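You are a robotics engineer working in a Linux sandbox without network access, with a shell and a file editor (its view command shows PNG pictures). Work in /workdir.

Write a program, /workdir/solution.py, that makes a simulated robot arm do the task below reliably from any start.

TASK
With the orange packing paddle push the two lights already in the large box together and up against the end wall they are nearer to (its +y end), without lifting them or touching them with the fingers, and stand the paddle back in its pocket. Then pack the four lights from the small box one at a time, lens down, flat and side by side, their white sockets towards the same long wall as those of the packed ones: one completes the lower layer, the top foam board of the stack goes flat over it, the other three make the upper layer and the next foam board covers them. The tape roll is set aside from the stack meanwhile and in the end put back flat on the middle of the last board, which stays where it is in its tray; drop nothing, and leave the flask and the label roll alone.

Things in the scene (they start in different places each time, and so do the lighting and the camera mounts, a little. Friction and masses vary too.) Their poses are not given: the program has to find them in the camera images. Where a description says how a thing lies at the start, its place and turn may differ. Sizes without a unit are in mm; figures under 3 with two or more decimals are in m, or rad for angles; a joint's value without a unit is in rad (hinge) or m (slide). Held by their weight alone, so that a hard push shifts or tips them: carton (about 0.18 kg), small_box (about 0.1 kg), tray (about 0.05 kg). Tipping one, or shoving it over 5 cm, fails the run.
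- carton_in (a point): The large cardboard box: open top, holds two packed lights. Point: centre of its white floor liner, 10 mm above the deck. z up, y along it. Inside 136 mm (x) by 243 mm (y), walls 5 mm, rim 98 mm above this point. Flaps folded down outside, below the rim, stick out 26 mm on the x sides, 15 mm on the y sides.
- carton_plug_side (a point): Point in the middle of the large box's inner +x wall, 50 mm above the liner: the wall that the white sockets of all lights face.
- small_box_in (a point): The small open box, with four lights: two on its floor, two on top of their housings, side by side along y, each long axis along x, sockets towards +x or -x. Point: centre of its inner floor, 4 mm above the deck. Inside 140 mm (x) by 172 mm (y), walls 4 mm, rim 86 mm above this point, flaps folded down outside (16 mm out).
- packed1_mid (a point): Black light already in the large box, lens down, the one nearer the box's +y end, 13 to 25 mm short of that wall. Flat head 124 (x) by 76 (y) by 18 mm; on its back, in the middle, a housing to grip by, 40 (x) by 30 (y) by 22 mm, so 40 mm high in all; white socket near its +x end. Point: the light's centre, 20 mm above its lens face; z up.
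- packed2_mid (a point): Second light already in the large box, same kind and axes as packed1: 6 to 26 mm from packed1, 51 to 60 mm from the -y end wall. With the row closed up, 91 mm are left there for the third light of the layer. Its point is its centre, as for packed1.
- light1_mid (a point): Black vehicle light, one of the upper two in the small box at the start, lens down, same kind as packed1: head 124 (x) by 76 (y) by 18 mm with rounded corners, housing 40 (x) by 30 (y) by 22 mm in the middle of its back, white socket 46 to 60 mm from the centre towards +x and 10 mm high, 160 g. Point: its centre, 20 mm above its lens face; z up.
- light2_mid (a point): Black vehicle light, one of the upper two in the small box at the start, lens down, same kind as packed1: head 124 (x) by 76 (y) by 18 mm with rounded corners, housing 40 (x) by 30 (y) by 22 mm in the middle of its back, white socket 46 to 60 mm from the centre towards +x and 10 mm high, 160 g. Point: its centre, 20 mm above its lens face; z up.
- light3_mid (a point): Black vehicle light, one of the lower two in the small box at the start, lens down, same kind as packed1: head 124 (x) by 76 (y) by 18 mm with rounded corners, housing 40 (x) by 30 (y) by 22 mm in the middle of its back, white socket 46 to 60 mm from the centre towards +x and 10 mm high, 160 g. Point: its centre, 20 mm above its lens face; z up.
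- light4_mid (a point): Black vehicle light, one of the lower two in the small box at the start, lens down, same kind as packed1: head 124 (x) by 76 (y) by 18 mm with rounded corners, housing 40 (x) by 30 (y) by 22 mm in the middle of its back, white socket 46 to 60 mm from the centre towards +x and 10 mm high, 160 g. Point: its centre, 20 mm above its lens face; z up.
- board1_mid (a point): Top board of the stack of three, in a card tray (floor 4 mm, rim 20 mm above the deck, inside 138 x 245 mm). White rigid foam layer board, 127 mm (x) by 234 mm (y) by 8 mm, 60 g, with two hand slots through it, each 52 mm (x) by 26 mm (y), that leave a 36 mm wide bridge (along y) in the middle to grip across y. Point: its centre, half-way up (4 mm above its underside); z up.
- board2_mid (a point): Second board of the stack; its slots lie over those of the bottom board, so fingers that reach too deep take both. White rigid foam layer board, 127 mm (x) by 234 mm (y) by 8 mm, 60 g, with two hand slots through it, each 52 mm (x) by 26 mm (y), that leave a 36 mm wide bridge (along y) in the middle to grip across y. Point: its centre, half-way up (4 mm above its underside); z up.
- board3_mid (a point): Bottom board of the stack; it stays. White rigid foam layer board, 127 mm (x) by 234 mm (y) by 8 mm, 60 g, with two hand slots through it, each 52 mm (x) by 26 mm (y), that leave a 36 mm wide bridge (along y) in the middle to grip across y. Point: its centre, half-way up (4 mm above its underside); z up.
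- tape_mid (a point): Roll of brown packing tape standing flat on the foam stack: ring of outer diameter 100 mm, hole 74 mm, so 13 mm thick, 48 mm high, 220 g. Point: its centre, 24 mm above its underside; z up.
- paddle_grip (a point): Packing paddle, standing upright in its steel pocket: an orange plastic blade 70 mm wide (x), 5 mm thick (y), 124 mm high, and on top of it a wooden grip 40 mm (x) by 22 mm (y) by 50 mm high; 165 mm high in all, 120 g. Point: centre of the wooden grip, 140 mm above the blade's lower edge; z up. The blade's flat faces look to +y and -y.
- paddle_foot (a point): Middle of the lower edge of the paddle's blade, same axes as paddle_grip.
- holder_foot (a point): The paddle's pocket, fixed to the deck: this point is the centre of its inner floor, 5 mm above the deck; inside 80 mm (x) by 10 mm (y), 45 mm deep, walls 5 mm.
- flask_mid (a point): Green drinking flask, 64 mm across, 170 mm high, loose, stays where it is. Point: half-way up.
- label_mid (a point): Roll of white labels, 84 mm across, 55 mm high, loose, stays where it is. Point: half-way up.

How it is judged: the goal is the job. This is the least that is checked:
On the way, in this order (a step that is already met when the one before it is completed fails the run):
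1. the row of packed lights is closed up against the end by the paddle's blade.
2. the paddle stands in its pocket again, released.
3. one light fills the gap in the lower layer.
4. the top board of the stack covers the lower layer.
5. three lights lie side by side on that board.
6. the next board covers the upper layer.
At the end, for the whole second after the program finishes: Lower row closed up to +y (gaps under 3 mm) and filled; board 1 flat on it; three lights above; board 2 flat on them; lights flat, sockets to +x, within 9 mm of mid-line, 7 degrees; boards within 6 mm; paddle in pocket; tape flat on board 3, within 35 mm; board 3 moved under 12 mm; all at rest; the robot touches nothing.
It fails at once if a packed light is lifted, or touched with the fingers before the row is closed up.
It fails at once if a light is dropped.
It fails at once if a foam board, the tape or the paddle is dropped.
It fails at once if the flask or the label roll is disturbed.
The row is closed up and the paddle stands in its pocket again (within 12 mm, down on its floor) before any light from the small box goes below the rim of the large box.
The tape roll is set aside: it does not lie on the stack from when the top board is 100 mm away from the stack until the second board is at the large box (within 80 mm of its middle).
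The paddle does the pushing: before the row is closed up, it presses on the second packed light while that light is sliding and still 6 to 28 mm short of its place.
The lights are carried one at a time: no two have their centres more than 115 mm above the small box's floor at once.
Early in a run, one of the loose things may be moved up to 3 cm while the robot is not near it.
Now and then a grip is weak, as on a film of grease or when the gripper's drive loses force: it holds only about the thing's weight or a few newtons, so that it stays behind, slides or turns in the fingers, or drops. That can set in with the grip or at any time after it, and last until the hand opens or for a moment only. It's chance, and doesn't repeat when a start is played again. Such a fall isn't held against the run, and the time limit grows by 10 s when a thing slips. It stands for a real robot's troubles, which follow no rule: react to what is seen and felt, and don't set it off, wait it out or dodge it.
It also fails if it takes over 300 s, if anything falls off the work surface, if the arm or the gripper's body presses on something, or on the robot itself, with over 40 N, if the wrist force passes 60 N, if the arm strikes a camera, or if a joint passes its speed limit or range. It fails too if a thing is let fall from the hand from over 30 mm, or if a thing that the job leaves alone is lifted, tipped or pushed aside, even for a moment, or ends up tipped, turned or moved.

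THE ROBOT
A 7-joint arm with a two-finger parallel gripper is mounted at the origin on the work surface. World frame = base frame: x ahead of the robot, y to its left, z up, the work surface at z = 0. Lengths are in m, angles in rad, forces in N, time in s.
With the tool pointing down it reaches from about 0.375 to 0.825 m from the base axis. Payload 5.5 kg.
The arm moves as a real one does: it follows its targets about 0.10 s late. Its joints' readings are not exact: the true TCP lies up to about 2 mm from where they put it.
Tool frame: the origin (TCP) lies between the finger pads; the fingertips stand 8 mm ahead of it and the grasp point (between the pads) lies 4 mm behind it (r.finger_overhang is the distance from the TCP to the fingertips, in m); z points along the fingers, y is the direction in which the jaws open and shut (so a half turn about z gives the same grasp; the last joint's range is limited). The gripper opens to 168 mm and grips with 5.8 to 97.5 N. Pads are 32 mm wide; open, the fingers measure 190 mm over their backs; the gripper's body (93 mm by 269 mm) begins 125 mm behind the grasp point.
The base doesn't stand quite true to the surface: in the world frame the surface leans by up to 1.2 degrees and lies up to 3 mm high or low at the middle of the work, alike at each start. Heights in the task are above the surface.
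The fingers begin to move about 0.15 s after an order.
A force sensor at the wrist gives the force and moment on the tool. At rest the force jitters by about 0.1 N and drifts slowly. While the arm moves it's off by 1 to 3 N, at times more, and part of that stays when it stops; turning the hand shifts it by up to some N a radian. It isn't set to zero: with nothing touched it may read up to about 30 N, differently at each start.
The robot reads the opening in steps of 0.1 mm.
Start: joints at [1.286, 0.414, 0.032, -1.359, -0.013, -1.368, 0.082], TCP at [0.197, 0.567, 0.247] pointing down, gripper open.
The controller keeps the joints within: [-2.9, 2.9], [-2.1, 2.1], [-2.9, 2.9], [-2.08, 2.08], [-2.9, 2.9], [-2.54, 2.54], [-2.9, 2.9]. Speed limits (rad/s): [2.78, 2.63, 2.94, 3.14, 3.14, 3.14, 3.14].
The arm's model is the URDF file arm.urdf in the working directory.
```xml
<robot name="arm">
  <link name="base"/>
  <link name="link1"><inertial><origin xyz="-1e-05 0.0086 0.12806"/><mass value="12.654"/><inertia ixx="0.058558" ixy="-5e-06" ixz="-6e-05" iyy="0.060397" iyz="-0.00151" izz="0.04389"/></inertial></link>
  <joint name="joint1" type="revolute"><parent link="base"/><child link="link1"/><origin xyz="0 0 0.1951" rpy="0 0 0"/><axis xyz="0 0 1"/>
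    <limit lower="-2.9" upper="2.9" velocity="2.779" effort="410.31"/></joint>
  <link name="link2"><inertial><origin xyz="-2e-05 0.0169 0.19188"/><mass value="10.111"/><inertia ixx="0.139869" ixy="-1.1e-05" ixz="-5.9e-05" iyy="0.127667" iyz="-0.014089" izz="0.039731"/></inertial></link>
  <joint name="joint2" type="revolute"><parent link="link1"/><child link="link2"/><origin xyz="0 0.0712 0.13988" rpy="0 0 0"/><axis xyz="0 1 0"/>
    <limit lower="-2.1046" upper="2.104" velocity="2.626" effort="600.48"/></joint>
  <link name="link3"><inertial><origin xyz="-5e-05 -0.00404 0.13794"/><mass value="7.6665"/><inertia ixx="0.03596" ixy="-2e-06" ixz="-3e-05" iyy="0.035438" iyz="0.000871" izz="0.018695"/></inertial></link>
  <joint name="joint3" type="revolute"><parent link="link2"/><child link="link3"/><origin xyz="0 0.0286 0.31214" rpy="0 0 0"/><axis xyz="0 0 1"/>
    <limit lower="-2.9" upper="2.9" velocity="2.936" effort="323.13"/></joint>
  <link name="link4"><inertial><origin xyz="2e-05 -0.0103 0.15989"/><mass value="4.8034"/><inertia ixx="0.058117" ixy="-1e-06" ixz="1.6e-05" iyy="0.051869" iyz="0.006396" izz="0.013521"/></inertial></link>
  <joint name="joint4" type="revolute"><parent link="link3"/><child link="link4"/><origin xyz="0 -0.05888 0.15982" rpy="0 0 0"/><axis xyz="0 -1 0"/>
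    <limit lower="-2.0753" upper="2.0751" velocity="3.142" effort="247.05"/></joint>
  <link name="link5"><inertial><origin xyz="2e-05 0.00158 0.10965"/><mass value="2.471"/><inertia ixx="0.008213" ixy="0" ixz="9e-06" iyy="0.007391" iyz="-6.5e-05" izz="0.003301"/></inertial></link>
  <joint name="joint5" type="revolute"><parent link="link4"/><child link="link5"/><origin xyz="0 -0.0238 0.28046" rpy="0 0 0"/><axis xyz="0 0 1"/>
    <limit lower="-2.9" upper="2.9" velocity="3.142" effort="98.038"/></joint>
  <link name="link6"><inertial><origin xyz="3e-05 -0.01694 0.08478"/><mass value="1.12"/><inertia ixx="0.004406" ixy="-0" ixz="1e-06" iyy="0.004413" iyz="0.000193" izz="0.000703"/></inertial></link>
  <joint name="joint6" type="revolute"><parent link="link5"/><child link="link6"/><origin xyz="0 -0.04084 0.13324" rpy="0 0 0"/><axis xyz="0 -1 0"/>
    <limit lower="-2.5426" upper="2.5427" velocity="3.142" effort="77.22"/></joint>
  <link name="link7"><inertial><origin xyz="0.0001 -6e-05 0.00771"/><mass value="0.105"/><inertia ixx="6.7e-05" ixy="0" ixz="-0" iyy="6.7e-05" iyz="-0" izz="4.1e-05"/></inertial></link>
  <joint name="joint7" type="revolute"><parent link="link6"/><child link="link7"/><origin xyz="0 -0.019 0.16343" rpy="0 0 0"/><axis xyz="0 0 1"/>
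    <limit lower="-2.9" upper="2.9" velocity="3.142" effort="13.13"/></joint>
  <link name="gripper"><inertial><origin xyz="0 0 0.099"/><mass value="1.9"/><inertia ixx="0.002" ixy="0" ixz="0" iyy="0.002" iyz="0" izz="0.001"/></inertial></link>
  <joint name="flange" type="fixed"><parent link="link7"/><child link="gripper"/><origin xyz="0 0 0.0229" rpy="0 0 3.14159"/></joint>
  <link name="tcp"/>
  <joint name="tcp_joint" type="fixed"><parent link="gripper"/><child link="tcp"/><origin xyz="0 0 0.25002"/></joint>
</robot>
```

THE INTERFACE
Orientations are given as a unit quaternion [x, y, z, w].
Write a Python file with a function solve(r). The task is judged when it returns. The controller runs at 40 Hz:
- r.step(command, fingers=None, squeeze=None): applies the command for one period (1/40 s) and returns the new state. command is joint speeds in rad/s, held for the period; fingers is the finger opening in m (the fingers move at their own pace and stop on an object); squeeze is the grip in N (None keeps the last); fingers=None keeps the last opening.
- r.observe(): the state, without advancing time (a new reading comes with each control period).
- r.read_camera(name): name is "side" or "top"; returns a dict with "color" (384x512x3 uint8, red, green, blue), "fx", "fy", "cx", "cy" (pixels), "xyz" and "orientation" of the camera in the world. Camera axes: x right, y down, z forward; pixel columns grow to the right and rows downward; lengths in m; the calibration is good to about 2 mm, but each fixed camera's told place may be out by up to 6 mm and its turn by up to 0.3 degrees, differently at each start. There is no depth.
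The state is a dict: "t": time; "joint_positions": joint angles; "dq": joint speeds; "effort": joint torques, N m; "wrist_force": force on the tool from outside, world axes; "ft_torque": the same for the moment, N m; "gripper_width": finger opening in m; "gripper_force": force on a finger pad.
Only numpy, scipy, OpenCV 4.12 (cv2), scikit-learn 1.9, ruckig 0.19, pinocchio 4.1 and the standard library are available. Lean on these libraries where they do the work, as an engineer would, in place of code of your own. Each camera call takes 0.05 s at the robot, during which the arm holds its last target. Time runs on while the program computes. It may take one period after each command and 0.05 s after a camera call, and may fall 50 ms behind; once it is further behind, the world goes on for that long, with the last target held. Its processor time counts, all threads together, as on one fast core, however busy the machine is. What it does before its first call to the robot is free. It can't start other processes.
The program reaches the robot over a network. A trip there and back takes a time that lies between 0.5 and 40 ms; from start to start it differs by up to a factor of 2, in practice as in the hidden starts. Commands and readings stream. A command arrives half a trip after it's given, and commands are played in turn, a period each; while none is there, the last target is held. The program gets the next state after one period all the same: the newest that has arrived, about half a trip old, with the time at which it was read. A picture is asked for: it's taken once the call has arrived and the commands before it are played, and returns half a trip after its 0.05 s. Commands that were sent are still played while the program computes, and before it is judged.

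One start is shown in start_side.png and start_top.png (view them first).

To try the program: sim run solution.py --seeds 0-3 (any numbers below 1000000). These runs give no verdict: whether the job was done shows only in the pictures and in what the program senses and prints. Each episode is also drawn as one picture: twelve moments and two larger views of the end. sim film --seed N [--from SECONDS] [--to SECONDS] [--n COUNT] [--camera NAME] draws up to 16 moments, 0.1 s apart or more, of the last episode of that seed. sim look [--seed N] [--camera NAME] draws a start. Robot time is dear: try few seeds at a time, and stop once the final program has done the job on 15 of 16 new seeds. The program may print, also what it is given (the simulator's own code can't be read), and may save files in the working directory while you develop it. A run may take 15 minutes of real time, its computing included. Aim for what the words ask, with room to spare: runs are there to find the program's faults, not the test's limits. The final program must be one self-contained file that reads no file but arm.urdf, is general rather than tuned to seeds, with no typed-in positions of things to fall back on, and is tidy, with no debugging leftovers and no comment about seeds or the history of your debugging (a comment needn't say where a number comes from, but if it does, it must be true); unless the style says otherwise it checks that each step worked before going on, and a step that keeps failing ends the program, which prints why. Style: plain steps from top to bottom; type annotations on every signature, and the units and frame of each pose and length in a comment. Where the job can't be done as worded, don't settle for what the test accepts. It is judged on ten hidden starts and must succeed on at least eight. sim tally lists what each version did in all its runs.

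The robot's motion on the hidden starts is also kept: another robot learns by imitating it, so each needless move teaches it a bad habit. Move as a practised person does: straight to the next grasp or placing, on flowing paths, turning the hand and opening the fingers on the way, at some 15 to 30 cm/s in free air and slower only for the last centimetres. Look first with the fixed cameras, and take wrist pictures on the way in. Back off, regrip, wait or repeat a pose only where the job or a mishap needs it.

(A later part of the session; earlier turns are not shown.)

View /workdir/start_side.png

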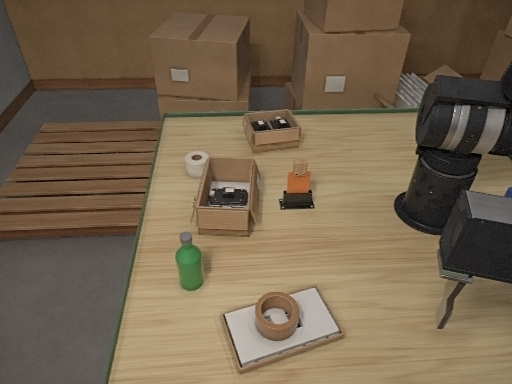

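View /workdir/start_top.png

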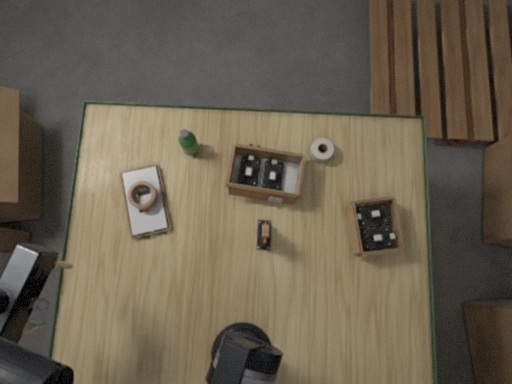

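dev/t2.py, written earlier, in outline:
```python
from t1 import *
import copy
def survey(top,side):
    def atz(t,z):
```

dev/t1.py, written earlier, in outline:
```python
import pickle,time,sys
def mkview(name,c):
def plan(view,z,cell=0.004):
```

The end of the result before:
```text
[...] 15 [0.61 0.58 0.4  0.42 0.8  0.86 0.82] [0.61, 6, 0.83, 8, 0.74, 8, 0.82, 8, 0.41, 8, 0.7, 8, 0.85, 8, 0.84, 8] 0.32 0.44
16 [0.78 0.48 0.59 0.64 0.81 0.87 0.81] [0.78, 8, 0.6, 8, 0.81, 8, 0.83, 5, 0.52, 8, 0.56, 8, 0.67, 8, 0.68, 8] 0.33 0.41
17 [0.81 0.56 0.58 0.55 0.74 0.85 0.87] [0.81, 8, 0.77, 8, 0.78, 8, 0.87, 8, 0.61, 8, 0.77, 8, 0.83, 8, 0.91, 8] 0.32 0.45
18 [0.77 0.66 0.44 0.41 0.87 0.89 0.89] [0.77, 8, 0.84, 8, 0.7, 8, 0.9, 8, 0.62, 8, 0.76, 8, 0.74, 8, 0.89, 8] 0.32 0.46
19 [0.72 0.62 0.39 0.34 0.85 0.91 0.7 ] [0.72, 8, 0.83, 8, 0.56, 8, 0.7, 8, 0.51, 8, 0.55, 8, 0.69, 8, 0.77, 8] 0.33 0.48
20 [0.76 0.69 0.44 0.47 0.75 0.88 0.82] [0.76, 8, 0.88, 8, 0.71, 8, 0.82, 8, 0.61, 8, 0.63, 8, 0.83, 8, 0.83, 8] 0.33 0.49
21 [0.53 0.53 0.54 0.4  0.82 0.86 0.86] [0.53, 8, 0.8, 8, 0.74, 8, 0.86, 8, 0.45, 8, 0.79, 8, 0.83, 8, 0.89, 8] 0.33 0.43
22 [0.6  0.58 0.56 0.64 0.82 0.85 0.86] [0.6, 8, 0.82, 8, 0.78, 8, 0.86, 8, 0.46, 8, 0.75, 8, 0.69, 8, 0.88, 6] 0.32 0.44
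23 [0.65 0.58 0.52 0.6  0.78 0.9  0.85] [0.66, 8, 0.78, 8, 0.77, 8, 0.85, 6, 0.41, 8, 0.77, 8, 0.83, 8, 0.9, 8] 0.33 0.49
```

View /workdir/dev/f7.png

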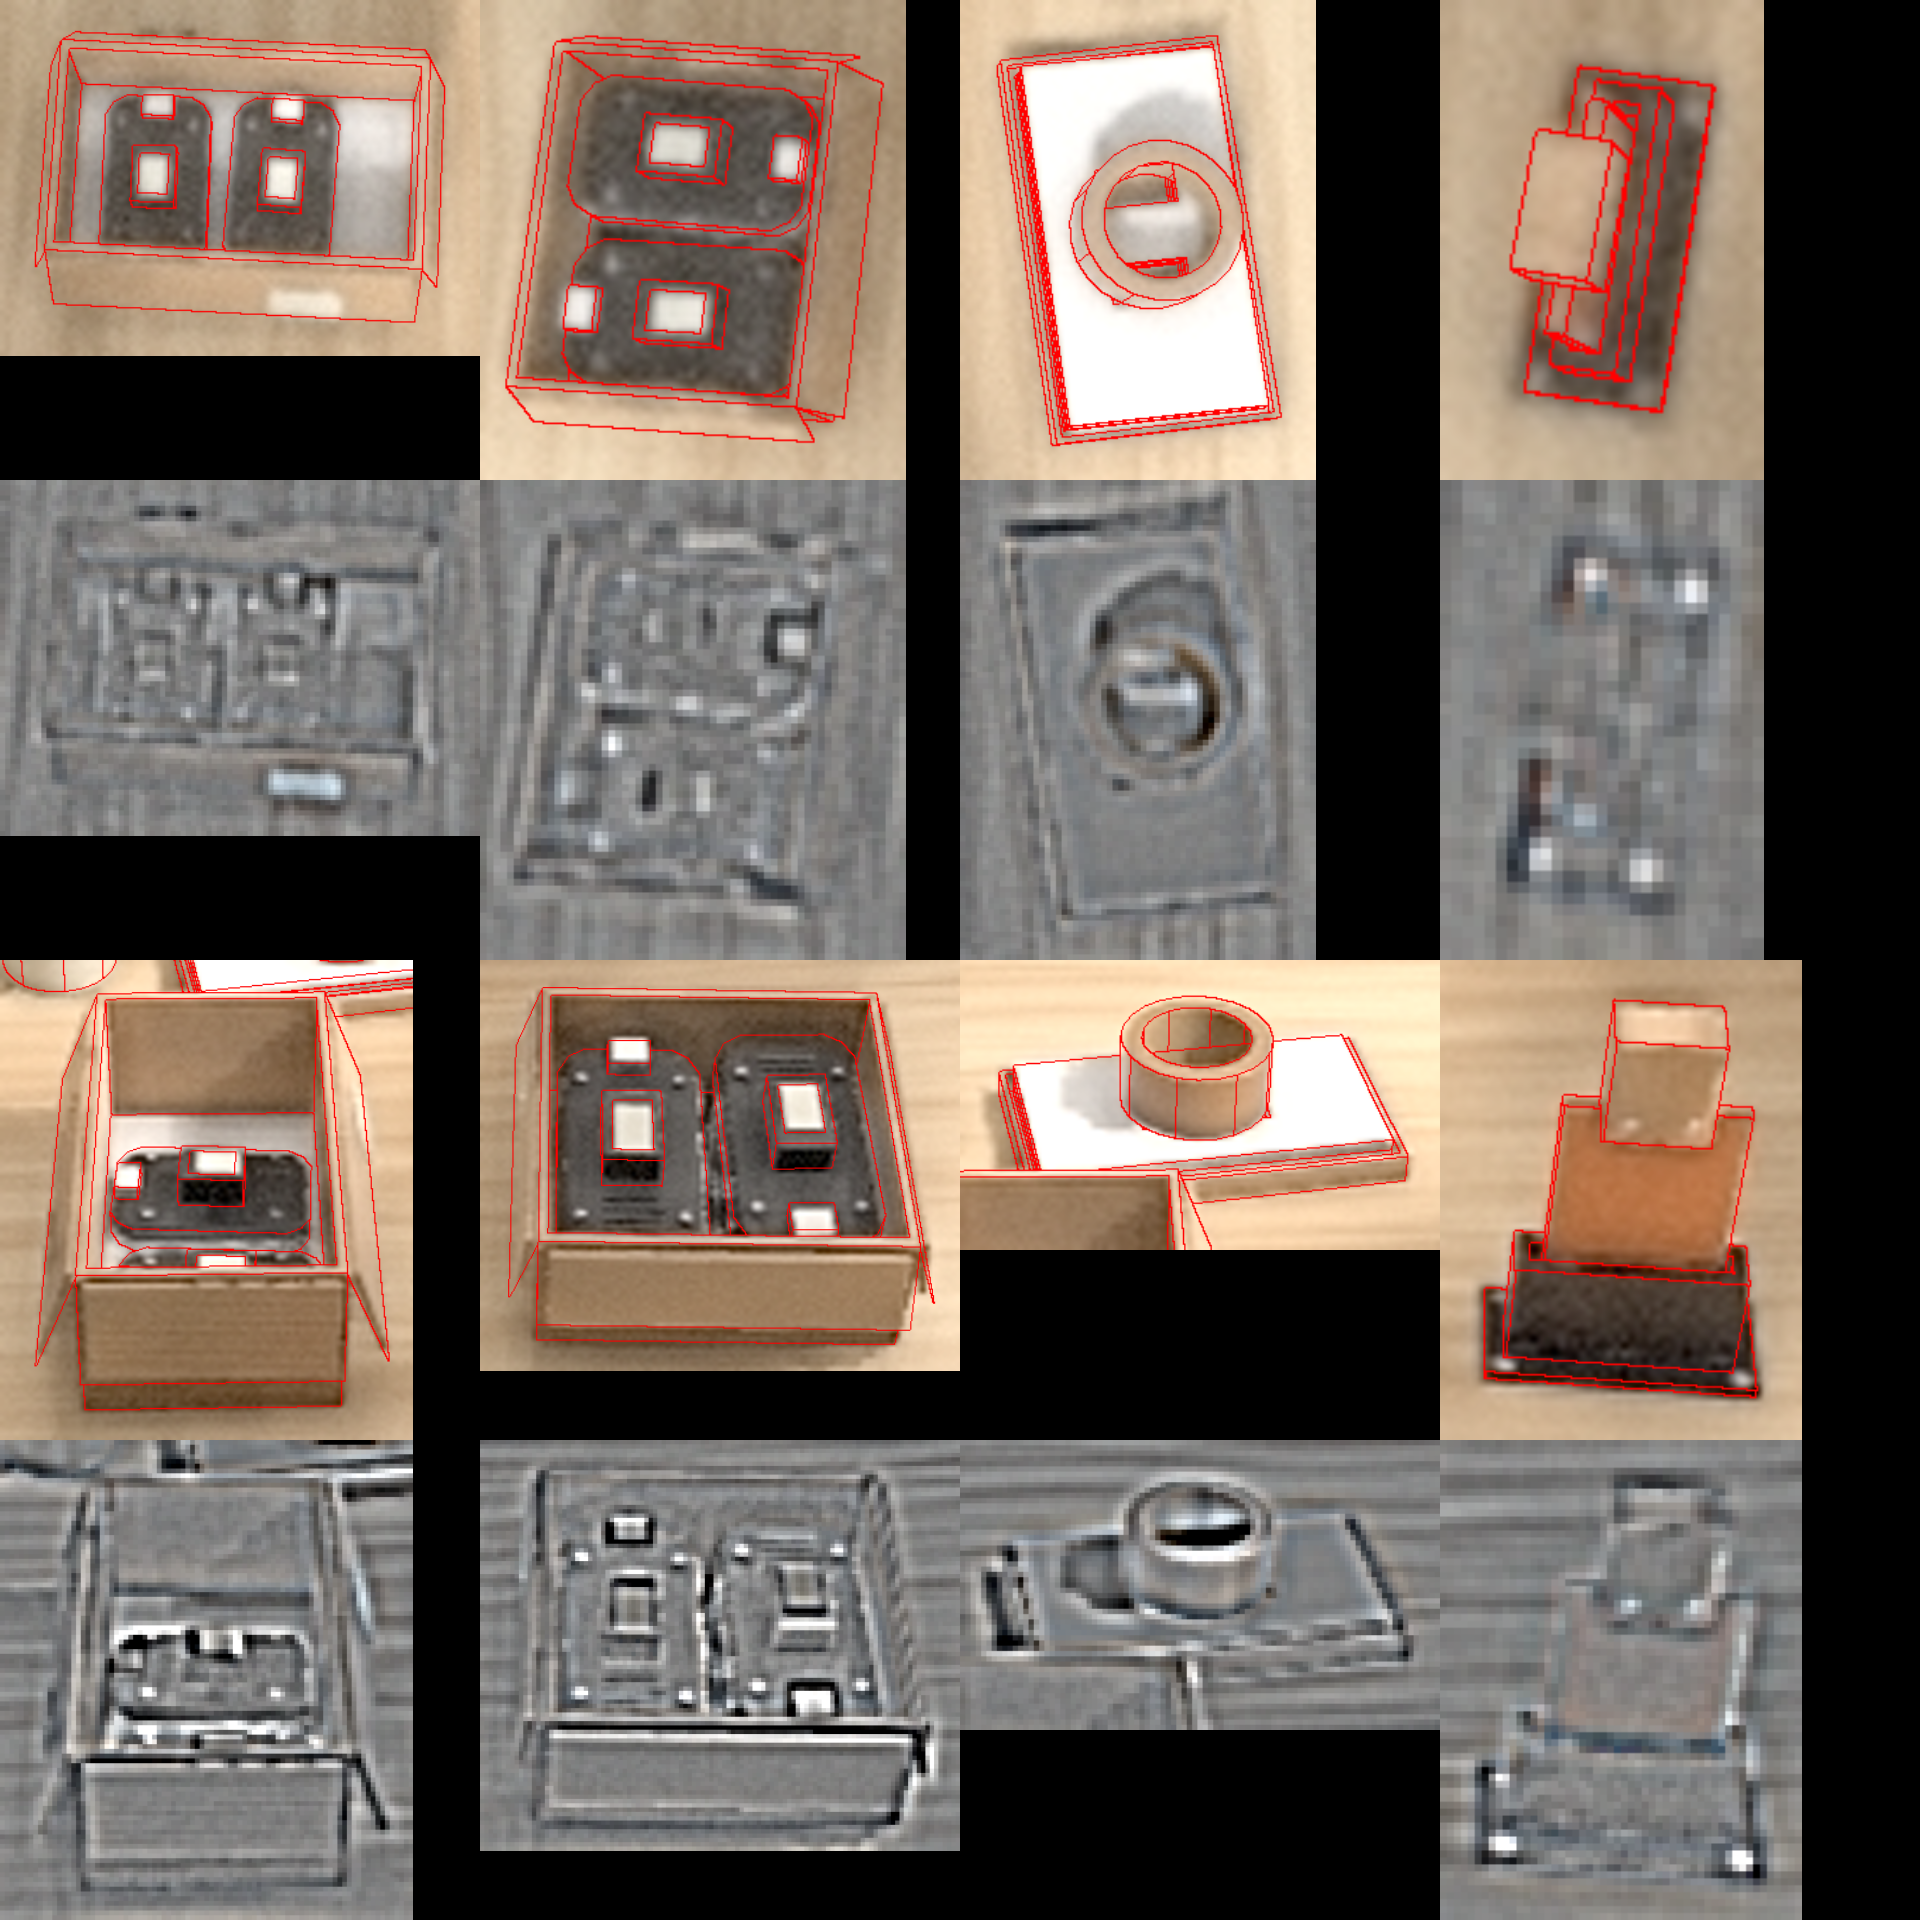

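```bash
cd /workdir/dev; cat > t3.py <<'E'
from t2 import *
import t1
from multiprocessing import Pool
P0=dict(lx=.028,ly=.020,lox=0.,sy=.022,sx=.014,sz=.028,rr=.02,scx=.041,scy=.025,scd=.006,hz=.018,hx=.124,hy=.076,
 cxo=.026,cxd=.07,cyo=.015,cyd=.07,ch=.001,cin=0.001,cth=.001, bo=.014,bd=.05,bh=.002,bin=.002,bth=.001,byd=.05,tw=.003,px=.106,py=.044,pt=.004,bx=.088,by=.041,bd_=.007,btop=.85,bside=.55,gz=.115,cf=.010)
def obox(x,y,wall,floor,rim,lining,flaps,h,inset,th):
    inner, outer = outline(x, y), outline(x + 2 * wall, y + 2 * wall)
    faces = lid("floor", inner, floor, lining) + tube("wall", inner, outer, floor, rim, CARD)
    for i in range(4):
        a, b = outer[i], outer[(i + 1) % 4]; out, down = flaps[1 - i % 2]; n=(a + b) / np.linalg.norm(a + b); t=(b-a)/np.linalg.norm(b-a)
        a,b=a+t*inset,b-t*inset
        c = np.c_[[a + out*n, b + out*n, b+th*n, a+th*n], [rim - down, rim - down, rim-h, rim-h]]
        faces.append(Face(c, 0.85 * np.array(CARD), f"flap {i}", rim - 5e-5)); faces.append(Face(c[::-1], SHADE * np.array(CARD), f"under flap {i}", 0.0))
    return Shape(faces)
def shapes(p):
    head = outline(p['hx'], p['hy'], p['rr']); hz=p['hz']
    sides = band("head", head, 0.0, head, hz, BLACK, hz - 1e-4)
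    L=Shape([Face(f.corners, f.colour, "edge", f.rank) for f in sides]+ lid("back", head, hz, BLACK)
      +sum((lid('screw',outline(p['scd'],p['scd'],at=c),hz+.002,GREY) for c in outline(2*p['scx'],2*p['scy'])),[])
      + prism("socket", outline(p['sx'], p['sy'], at=(0.053, 0.0)), hz, p['sz'], WHITE)+ prism("housing", outline(0.040, 0.030), hz, LIGHT_HEIGHT, BLACK)
      + lid("label", outline(p['lx'],p['ly'],at=(p['lox'],0)), LIGHT_HEIGHT + 1e-4, WHITE))
    S=dict(p1=L,p2=L,l1=L,l2=L,b1=BOARD,b2=BOARD,b3=BOARD,tape=TAPE,flask=FLASK,label=LABEL_ROLL)
    S['carton']=obox(.136,.243,.005,p['cf'],.108,(1.,1,1),((p['cxo'],p['cxd']),(p['cyo'],p['cyd'])),p['ch'],p['cin'],p['cth'])
    S['box']=obox(.14,.172,.004,.004,.09,(.3,.25,.2),((p['bo'],p['bd']),(p['bo'],p['byd'])),p['bh'],p['bin'],p['bth'])
    S['tray']=open_box(0.138, 0.245, p['tw'], TRAY_FLOOR, 0.020, (0.6, 0.47, 0.34))
    S['pocket']=Shape(prism("plate", outline(p['px'],p['py']), 0.0, p['pt'], BLACK)+sum((lid('screw',outline(p['bd_'],p['bd_'],at=c),p['pt']+.002,GREY) for c in outline(p['bx'],p['by']-.011)),[])+ tube("wall", outline(0.080, 0.010), outline(0.090, 0.020), POCKET_FLOOR, POCKET_RIM, BLACK))
    S['paddle']=PADDLE
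    return S
V=[]
for i in range(24):
    d=pickle.load(open(f'/workdir/dev/cap/s{i}.pk','rb')); V.append({c:mkview(c,d[c][0]) for c in('top','side')})
FITS=pickle.load(open('fits.pk','rb'))
def one(a):
    i,p,groups=a; S=shapes(p); LENS_BLUR.update(top=p['btop'],side=p['bside']); c=0; out={}
    for cam in('top','side'):
        G=[]
        for g in FITS[i][cam]:
            gg=[Thing(n,S[n],q.copy()) for n,q in g]
            for t in gg[1:]: t.holder=gg[0]
            G.append(gg)
        sc=sum(G,[])
        for k in groups:
            t1.window_round=lambda v,t,m,w=window_round(V[i][cam],[Thing('',shapes0[n],q) for n,q in FITS[i][cam][k]],6):w
            refine(V[i][cam],sc,[t for t in G[k] if t.name not in('b2','b3')],4); c+=DEBUG['cost']
    return c
shapes0=shapes(P0)
grp=lambda k:[0,1] if k[0] in 'lsrh' or k in('btop','bside') else [0] if k[0]=='c' else [2] if k=='tw' else [3] if k in('px','py','pt','bx','by','bd_') else [1]
if __name__=='__main__':
    p=dict(P0); pool=Pool(4); cost=lambda p,g:sum(pool.map(one,[(i,p,g) for i in range(0,24,2)]))
    for it in range(3):
        for k in p:
            if k in('gz',): continue
            h=(.1 if k in('btop','bside') else .003 if k in('cxd','cyd','bd','byd','rr','px','py','bx','by','cxo','cyo','bo') else .0012)*(1.3 if it==0 else 1)
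            c=[cost({**p,k:max(p[k]+d*h,1e-5) if k!='lox' else p[k]+d*h},grp(k)) for d in(-1,0,1)]
            den=c[0]-2*c[1]+c[2]; d=np.clip((c[0]-c[2])/2/den,-2,2) if den>0 else (-1.5 if c[0]<c[2] else 1.5)
            p[k]=p[k]+d*h if k=='lox' else max(p[k]+d*h,1e-5)
        print({k:round(float(v),4) for k,v in p.items()},cost(p,[0,1,2,3]),flush=True)
E
time OMP_NUM_THREADS=1 python t3.py
```

```text
{'lx': 0.028, 'ly': 0.0193, 'lox': -0.0031, 'sy': 0.0189, 'sx': 0.0131, 'sz': 0.0272, 'rr': 0.0211, 'scx': 0.0401, 'scy': 0.026, 'scd': 0.0046, 'hz': 0.0169, 'hx': 0.1234, 'hy': 0.0729, 'cxo': 0.0257, 'cxd': 0.07, 'cyo': 0.0091, 'cyd': 0.071, 'ch': 0.0033, 'cin': 0.0033, 'cth': 0.0033, 'bo': 0.0129, 'bd': 0.0442, 'bh': 0.0, 'bin': 0.0051, 'bth': 0.0025, 'byd': 0.0578, 'tw': 0.0053, 'px': 0.1073, 'py': 0.0504, 'pt': 0.0009, 'bx': 0.0958, 'by': 0.0469, 'bd_': 0.0069, 'btop': 0.7685, 'bside': 0.3037, 'gz': 0.115, 'cf': 0.0069} 179565.60502624512
{'lx': 0.0269, 'ly': 0.0191, 'lox': -0.0035, 'sy': 0.0185, 'sx': 0.0133, 'sz': 0.027, 'rr': 0.0187, 'scx': 0.0401, 'scy': 0.0258, 'scd': 0.0044, 'hz': 0.0193, 'hx': 0.1216, 'hy': 0.0724, 'cxo': 0.0247, 'cxd': 0.071, 'cyo': 0.0099, 'cyd': 0.071, 'ch': 0.0015, 'cin': 0.004, 'cth': 0.0041, 'bo': 0.0189, 'bd': 0.0399, 'bh': 0.0018, 'bin': 0.004, 'bth': 0.003, 'byd': 0.0638, 'tw': 0.0051, 'px': 0.1089, 'py': 0.0493, 'pt': 0.0027, 'bx': 0.0935, 'by': 0.0472, 'bd_': 0.0079, 'btop': 0.7748, 'bside': 0.2725, 'gz': 0.115, 'cf': 0.0073} 177569.79357910156
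{'lx': 0.0269, 'ly': 0.0191, 'lox': -0.0036, 'sy': 0.0184, 'sx': 0.0134, 'sz': 0.0272, 'rr': 0.0127, 'scx': 0.04, 'scy': 0.0258, 'scd': 0.0045, 'hz': 0.0187, 'hx': 0.1211, 'hy': 0.0723, 'cxo': 0.0244, 'cxd': 0.0715, 'cyo': 0.0093, 'cyd': 0.0708, 'ch': 0.0011, 'cin': 0.0041, 'cth': 0.0049, 'bo': 0.0194, 'bd': 0.0412, 'bh': 0.0024, 'bin': 0.005, 'bth': 0.0031, 'byd': 0.0683, 'tw': 0.005, 'px': 0.1081, 'py': 0.0488, 'pt': 0.0027, 'bx': 0.0936, 'by': 0.0469, 'bd_': 0.0078, 'btop': 0.7713, 'bside': 0.2139, 'gz': 0.115, 'cf': 0.0074} 177069.64054870605

real	2m0.210s
user	6m51.711s
sys	0m10.981s
```

```bash
cd /workdir/dev; python - <<'E'
s=open('t3.py').read()
s=s.replace("def obox(x,y,wall,floor,rim,lining,flaps,h,inset,th):","""P0.update({'lx': 0.0269, 'ly': 0.0191, 'lox': -0.0036, 'sy': 0.0184, 'sx': 0.0134, 'sz': 0.0272, 'rr': 0.016, 'scx': 0.04, 'scy': 0.0258, 'scd': 0.0045, 'hz': 0.018, 'hx': 0.122, 'hy': 0.073, 'cxo': 0.0244, 'cxd': 0.0715, 'cyo': 0.0093, 'cyd': 0.0708, 'ch': 0.0011, 'cin': 0.0041, 'cth': 0.0049, 'bo': 0.013, 'bd': 0.045, 'bh': 0.0024, 'bin': 0.005, 'bth': 0.0031, 'byd': 0.055, 'tw': 0.005, 'px': 0.1081, 'py': 0.0488, 'pt': 0.0027, 'bx': 0.0936, 'by': 0.0469, 'bd_': 0.0078, 'btop': 0.7713, 'bside': 0.2, 'cf': 0.01,'cli':.002,'byo':.013})
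def obox(x,y,wall,floor,rim,lining,flaps,h,inset,th,li=0):""")
s=s.replace('faces = lid("floor", inner, floor, lining) +','faces = lid("floor", outline(x-2*li,y-2*li), floor, lining) + lid("gap", inner, floor-5e-5, (.4,.3,.2)) +')
s=s.replace("p['ch'],p['cin'],p['cth'])","p['ch'],p['cin'],p['cth'],p['cli'])").replace("(p['bo'],p['byd'])","(p['byo'],p['byd'])")
s=s.replace("if k in('gz',): continue","if k[0] not in 'cb' and k not in('rr','lox') or k in('btop','bside','bx','by','bd_'): continue").replace("range(0,24,2)","range(1,24,2)").replace("'cyo','bo')","'cyo','bo','byo')")
open('t3.py','w').write(s)
E
OMP_NUM_THREADS=1 python t3.py | tail -2
cat > t4.py <<'E'
from t3 import *
S=shapes(P0); acc={}
for i in range(24):
  for cam in('top','side'):
    G=[]
    for g in FITS[i][cam]:
        gg=[Thing(n,S[n],q.copy()) for n,q in g]
        for t in gg[1:]: t.holder=gg[0]
        G.append(gg)
    sc=sum(G,[]); dr=draw(V[i][cam].camera,sc,(0,0,512,384),1); p=dr.part[dr.faces].astype('f4'); core=cv2.erode(p,np.ones((3,3)))==cv2.dilate(p,np.ones((3,3)))
    for f in np.unique(dr.faces[core]):
        if f==0: continue
        m=core&(dr.faces==f)
        acc.setdefault((sc[dr.owner[f]].name,tuple(dr.colour[f].round(2).tolist()),'in' if dr.normal[f,2]==0 else '',cam),[]).append((V[i][cam].image[m].mean(0),m.sum()))
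    if cam=='top': acc.setdefault(('deck',(),'',cam),[]).append((np.median(V[i][cam].image[220:300,100:400].reshape(-1,3),0),1))
for k in sorted(acc):
    c=np.array([a for a,b in acc[k]]); n=np.array([b for a,b in acc[k]])
    if k[0] not in('p2','l2','b2','b3'): print(k[0],np.round(k[1],2),k[2:],np.average(c,0,n).round(2),c.mean(1).std().round(2),n.sum())
E
python t4.py
```

```bash
cd /workdir/dev; cat > t5.py <<'E'
from t1 import *
import glob, kin
CAPS=[('joint1',(0,0,-.19),(0,0,.14),.13),('joint2',(0,-.07,0),(0,.05,0),.13),('joint2',(0,.03,0),(0,.03,.31),.11),('joint3',(0,0,0),(0,0,.16),.10),('joint4',(0,.07,0),(0,-.12,0),.10),('joint4',(0,-.02,0),(0,-.024,.28),.075),('joint5',(0,0,0),(0,-.02,.13),.065),('joint6',(0,.04,0),(0,-.08,0),.065),('joint6',(0,-.019,0),(0,-.019,.19),.04)]
def caps(view,q,im):
    kin.fk(q); 
    for j,a,b,r in CAPS:
        T=DECK.inverse()*kin.D.oMi[kin.M.getJointId(j)]; P=np.array([T.act(np.array(x,float)) for x in(a,b)]); px=view.camera.project(P); dep=(P-view.camera.position)@view.camera.axes[:,2]
        for k in(0,1): 
            if dep[k]>.05: cv2.circle(im,tuple((px[k]*2).astype(int).tolist()),int(2*r*view.camera.focal[0]/dep[k]),(0,0,255) if k else (0,255,0),1)
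        cv2.line(im,tuple((px[0]*2).astype(int).tolist()),tuple((px[1]*2).astype(int).tolist()),(0,255,255))
if __name__=='__main__':
    log,pics=pickle.load(open(sorted(glob.glob('p2/*'))[0],'rb')); rows=[]
    for c in('top','side'):
        row=[]
        for p in (pics[1],pics[2],pics[4]):
            im=cv2.resize(p[c]['color'][...,::-1],None,fx=2,fy=2); caps(mkview(c,p[c]),p['s']['joint_positions'],im); row.append(im)
        rows.append(np.hstack(row))
    cv2.imwrite('a.png',cv2.resize(np.vstack(rows),None,fx=.66,fy=.66,interpolation=cv2.INTER_AREA))
E
python t5.py
```

View /workdir/dev/a.png

```text
{'lx': 0.0269, 'ly': 0.0191, 'lox': -0.0038, 'sy': 0.0184, 'sx': 0.0134, 'sz': 0.0272, 'rr': 0.0182, 'scx': 0.04, 'scy': 0.0258, 'scd': 0.0045, 'hz': 0.018, 'hx': 0.122, 'hy': 0.073, 'cxo': 0.0251, 'cxd': 0.0647, 'cyo': 0.0099, 'cyd': 0.0705, 'ch': 0.0, 'cin': 0.003, 'cth': 0.0062, 'bo': 0.0243, 'bd': 0.0312, 'bh': 0.0026, 'bin': 0.0041, 'bth': 0.0031, 'byd': 0.0583, 'tw': 0.005, 'px': 0.1081, 'py': 0.0488, 'pt': 0.0027, 'bx': 0.0936, 'by': 0.0469, 'bd_': 0.0078, 'btop': 0.7713, 'bside': 0.2, 'gz': 0.115, 'cf': 0.0098, 'cli': 0.0031, 'byo': 0.0067} 168678.15487670898
{'lx': 0.0269, 'ly': 0.0191, 'lox': -0.0038, 'sy': 0.0184, 'sx': 0.0134, 'sz': 0.0272, 'rr': 0.0181, 'scx': 0.04, 'scy': 0.0258, 'scd': 0.0045, 'hz': 0.018, 'hx': 0.122, 'hy': 0.073, 'cxo': 0.0248, 'cxd': 0.0655, 'cyo': 0.01, 'cyd': 0.0703, 'ch': 0.0, 'cin': 0.0032, 'cth': 0.0062, 'bo': 0.0247, 'bd': 0.0318, 'bh': 0.0025, 'bin': 0.0041, 'bth': 0.0032, 'byd': 0.0628, 'tw': 0.005, 'px': 0.1081, 'py': 0.0488, 'pt': 0.0027, 'bx': 0.0936, 'by': 0.0469, 'bd_': 0.0078, 'btop': 0.7713, 'bside': 0.2, 'gz': 0.115, 'cf': 0.0097, 'cli': 0.003, 'byo': 0.0022} 168744.85037231445
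b1 [1.25 1.25 1.25] ('', 'side') [1.27 1.21 1.15] 0.33 41140
b1 [1.25 1.25 1.25] ('', 'top') [1.25 1.22 1.19] 0.26 33728
box [0.3  0.25 0.2 ] ('', 'side') [0.28 0.24 0.19] 0.14 274
box [0.3  0.25 0.2 ] ('', 'top') [0.37 0.33 0.28] 0.14 40
box [0.75 0.58 0.42] ('in', 'side') [0.62 0.48 0.34] 0.15 15668
box [0.75 0.58 0.42] ('in', 'top') [0.59 0.47 0.36] 0.13 3039
box [0.85 0.66 0.48] ('', 'side') [0.91 0.72 0.53] 0.16 22530
box [0.85 0.66 0.48] ('', 'top') [0.92 0.76 0.58] 0.13 6796
box [1.   0.78 0.56] ('', 'side') [1.18 1.02 0.86] 0.11 1562
box [1.   0.78 0.56] ('', 'top') [0.92 0.79 0.64] 0.11 170
carton [0.75 0.58 0.42] ('in', 'side') [0.77 0.61 0.45] 0.22 27270
carton [0.75 0.58 0.42] ('in', 'top') [0.73 0.6  0.46] 0.19 6850
carton [0.85 0.66 0.48] ('', 'side') [0.88 0.69 0.49] 0.19 29166
carton [0.85 0.66 0.48] ('', 'top') [0.91 0.74 0.57] 0.16 12292
carton [1.   0.78 0.56] ('', 'side') [1.15 0.97 0.79] 0.15 1964
carton [1.   0.78 0.56] ('', 'top') [1.01 0.87 0.72] 0.08 1220
carton [1. 1. 1.] ('', 'side') [1.02 0.95 0.88] 0.23 3258
carton [1. 1. 1.] ('', 'top') [0.91 0.86 0.8 ] 0.14 11041
deck [] ('', 'top') [1.19 1.05 0.83] 0.07 24
flask [0.22 0.54 0.24] ('', 'side') [0.51 0.79 0.48] 0.2 2881
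flask [0.22 0.54 0.24] ('', 'top') [0.5  0.75 0.46] 0.12 1230
flask [0.22 0.54 0.24] ('in', 'side') [0.57 0.73 0.43] 0.21 8079
flask [0.22 0.54 0.24] ('in', 'top') [0.63 0.7  0.46] 0.1 1270
flask [0.52 0.52 0.52] ('in', 'side') [0.66 0.68 0.52] 0.2 243
flask [0.7 0.7 0.7] ('', 'side') [0.94 0.88 0.8 ] 0.11 906
flask [0.7 0.7 0.7] ('', 'top') [0.8  0.8  0.74] 0.07 740
l1 [0.21 0.21 0.21] ('in', 'side') [0.18 0.16 0.13] 0.13 766
l1 [0.28 0.28 0.28] ('', 'side') [0.45 0.42 0.39] 0.14 9412
l1 [0.28 0.28 0.28] ('', 'top') [0.4  0.38 0.35] 0.1 6706
l1 [0.7 0.7 0.7] ('', 'side') [0.65 0.63 0.61] 0.24 19
l1 [0.7 0.7 0.7] ('', 'top') [0.5  0.49 0.46] 0.0 1
l1 [0.94 0.94 0.94] ('in', 'side') [0.46 0.42 0.38] 0.18 12
l1 [1.25 1.25 1.25] ('', 'side') [1.35 1.31 1.26] 0.14 1338
l1 [1.25 1.25 1.25] ('', 'top') [1.29 1.28 1.25] 0.11 897
label [0.5  0.35 0.2 ] ('', 'side') [0.76 0.63 0.5 ] 0.25 1356
label [0.5  0.35 0.2 ] ('', 'top') [0.54 0.44 0.35] 0.1 857
label [0.94 0.94 0.94] ('in', 'side') [1.06 0.95 0.8 ] 0.19 5245
label [0.94 0.94 0.94] ('in', 'top') [1.06 0.99 0.88] 0.18 486
label [1.25 1.25 1.25] ('', 'side') [1.32 1.25 1.14] 0.14 8075
label [1.25 1.25 1.25] ('', 'top') [1.34 1.29 1.22] 0.08 5203
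p1 [0.21 0.21 0.21] ('in', 'side') [0.21 0.2  0.18] 0.19 435
p1 [0.28 0.28 0.28] ('', 'side') [0.38 0.36 0.33] 0.09 2256
p1 [0.28 0.28 0.28] ('', 'top') [0.35 0.33 0.31] 0.11 5195
p1 [0.94 0.94 0.94] ('in', 'side') [0.41 0.36 0.31] 0.03 8
p1 [1.25 1.25 1.25] ('', 'side') [1.12 1.08 1.03] 0.48 318
p1 [1.25 1.25 1.25] ('', 'top') [1.27 1.25 1.21] 0.13 722
paddle [0.9  0.71 0.52] ('in', 'side') [0.95 0.73 0.5 ] 0.16 3532
paddle [0.94 0.5  0.21] ('in', 'side') [0.99 0.58 0.34] 0.13 7773
paddle [0.94 0.5  0.21] ('in', 'top') [0.65 0.47 0.38] 0.07 14
paddle [1.2  0.95 0.7 ] ('', 'side') [1.29 1.07 0.83] 0.11 1239
paddle [1.2  0.95 0.7 ] ('', 'top') [1.17 0.98 0.78] 0.1 1493
paddle [1.25 0.66 0.28] ('', 'side') [1.11 0.83 0.58] 0.17 19
paddle [1.25 0.66 0.28] ('', 'top') [0.95 0.74 0.62] 0.09 24
pocket [0.21 0.21 0.21] ('in', 'side') [0.35 0.3  0.23] 0.11 6452
pocket [0.28 0.28 0.28] ('', 'side') [0.36 0.29 0.22] 0.22 621
pocket [0.28 0.28 0.28] ('', 'top') [0.41 0.36 0.29] 0.09 1073
pocket [0.7 0.7 0.7] ('', 'side') [0.89 0.82 0.73] 0.21 6
pocket [0.7 0.7 0.7] ('', 'top') [0.71 0.65 0.58] 0.15 63
tape [0.75 0.58 0.42] ('in', 'side') [0.81 0.65 0.51] 0.2 5986
tape [0.75 0.58 0.42] ('in', 'top') [0.86 0.76 0.67] 0.15 204
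tape [1.   0.78 0.56] ('', 'side') [1.04 0.85 0.68] 0.17 5178
tape [1.   0.78 0.56] ('', 'top') [0.94 0.8  0.67] 0.19 3807
tray [0.6  0.47 0.34] ('', 'side') [0.77 0.61 0.47] 0.21 143
tray [0.6  0.47 0.34] ('', 'top') [0.5  0.41 0.32] 0.18 336
tray [0.75 0.58 0.42] ('in', 'side') [0.79 0.62 0.42] 0.12 4331
tray [1.   0.78 0.56] ('', 'side') [1.   0.84 0.67] 0.13 1907
tray [1.   0.78 0.56] ('', 'top') [0.89 0.78 0.63] 0.14 562
```

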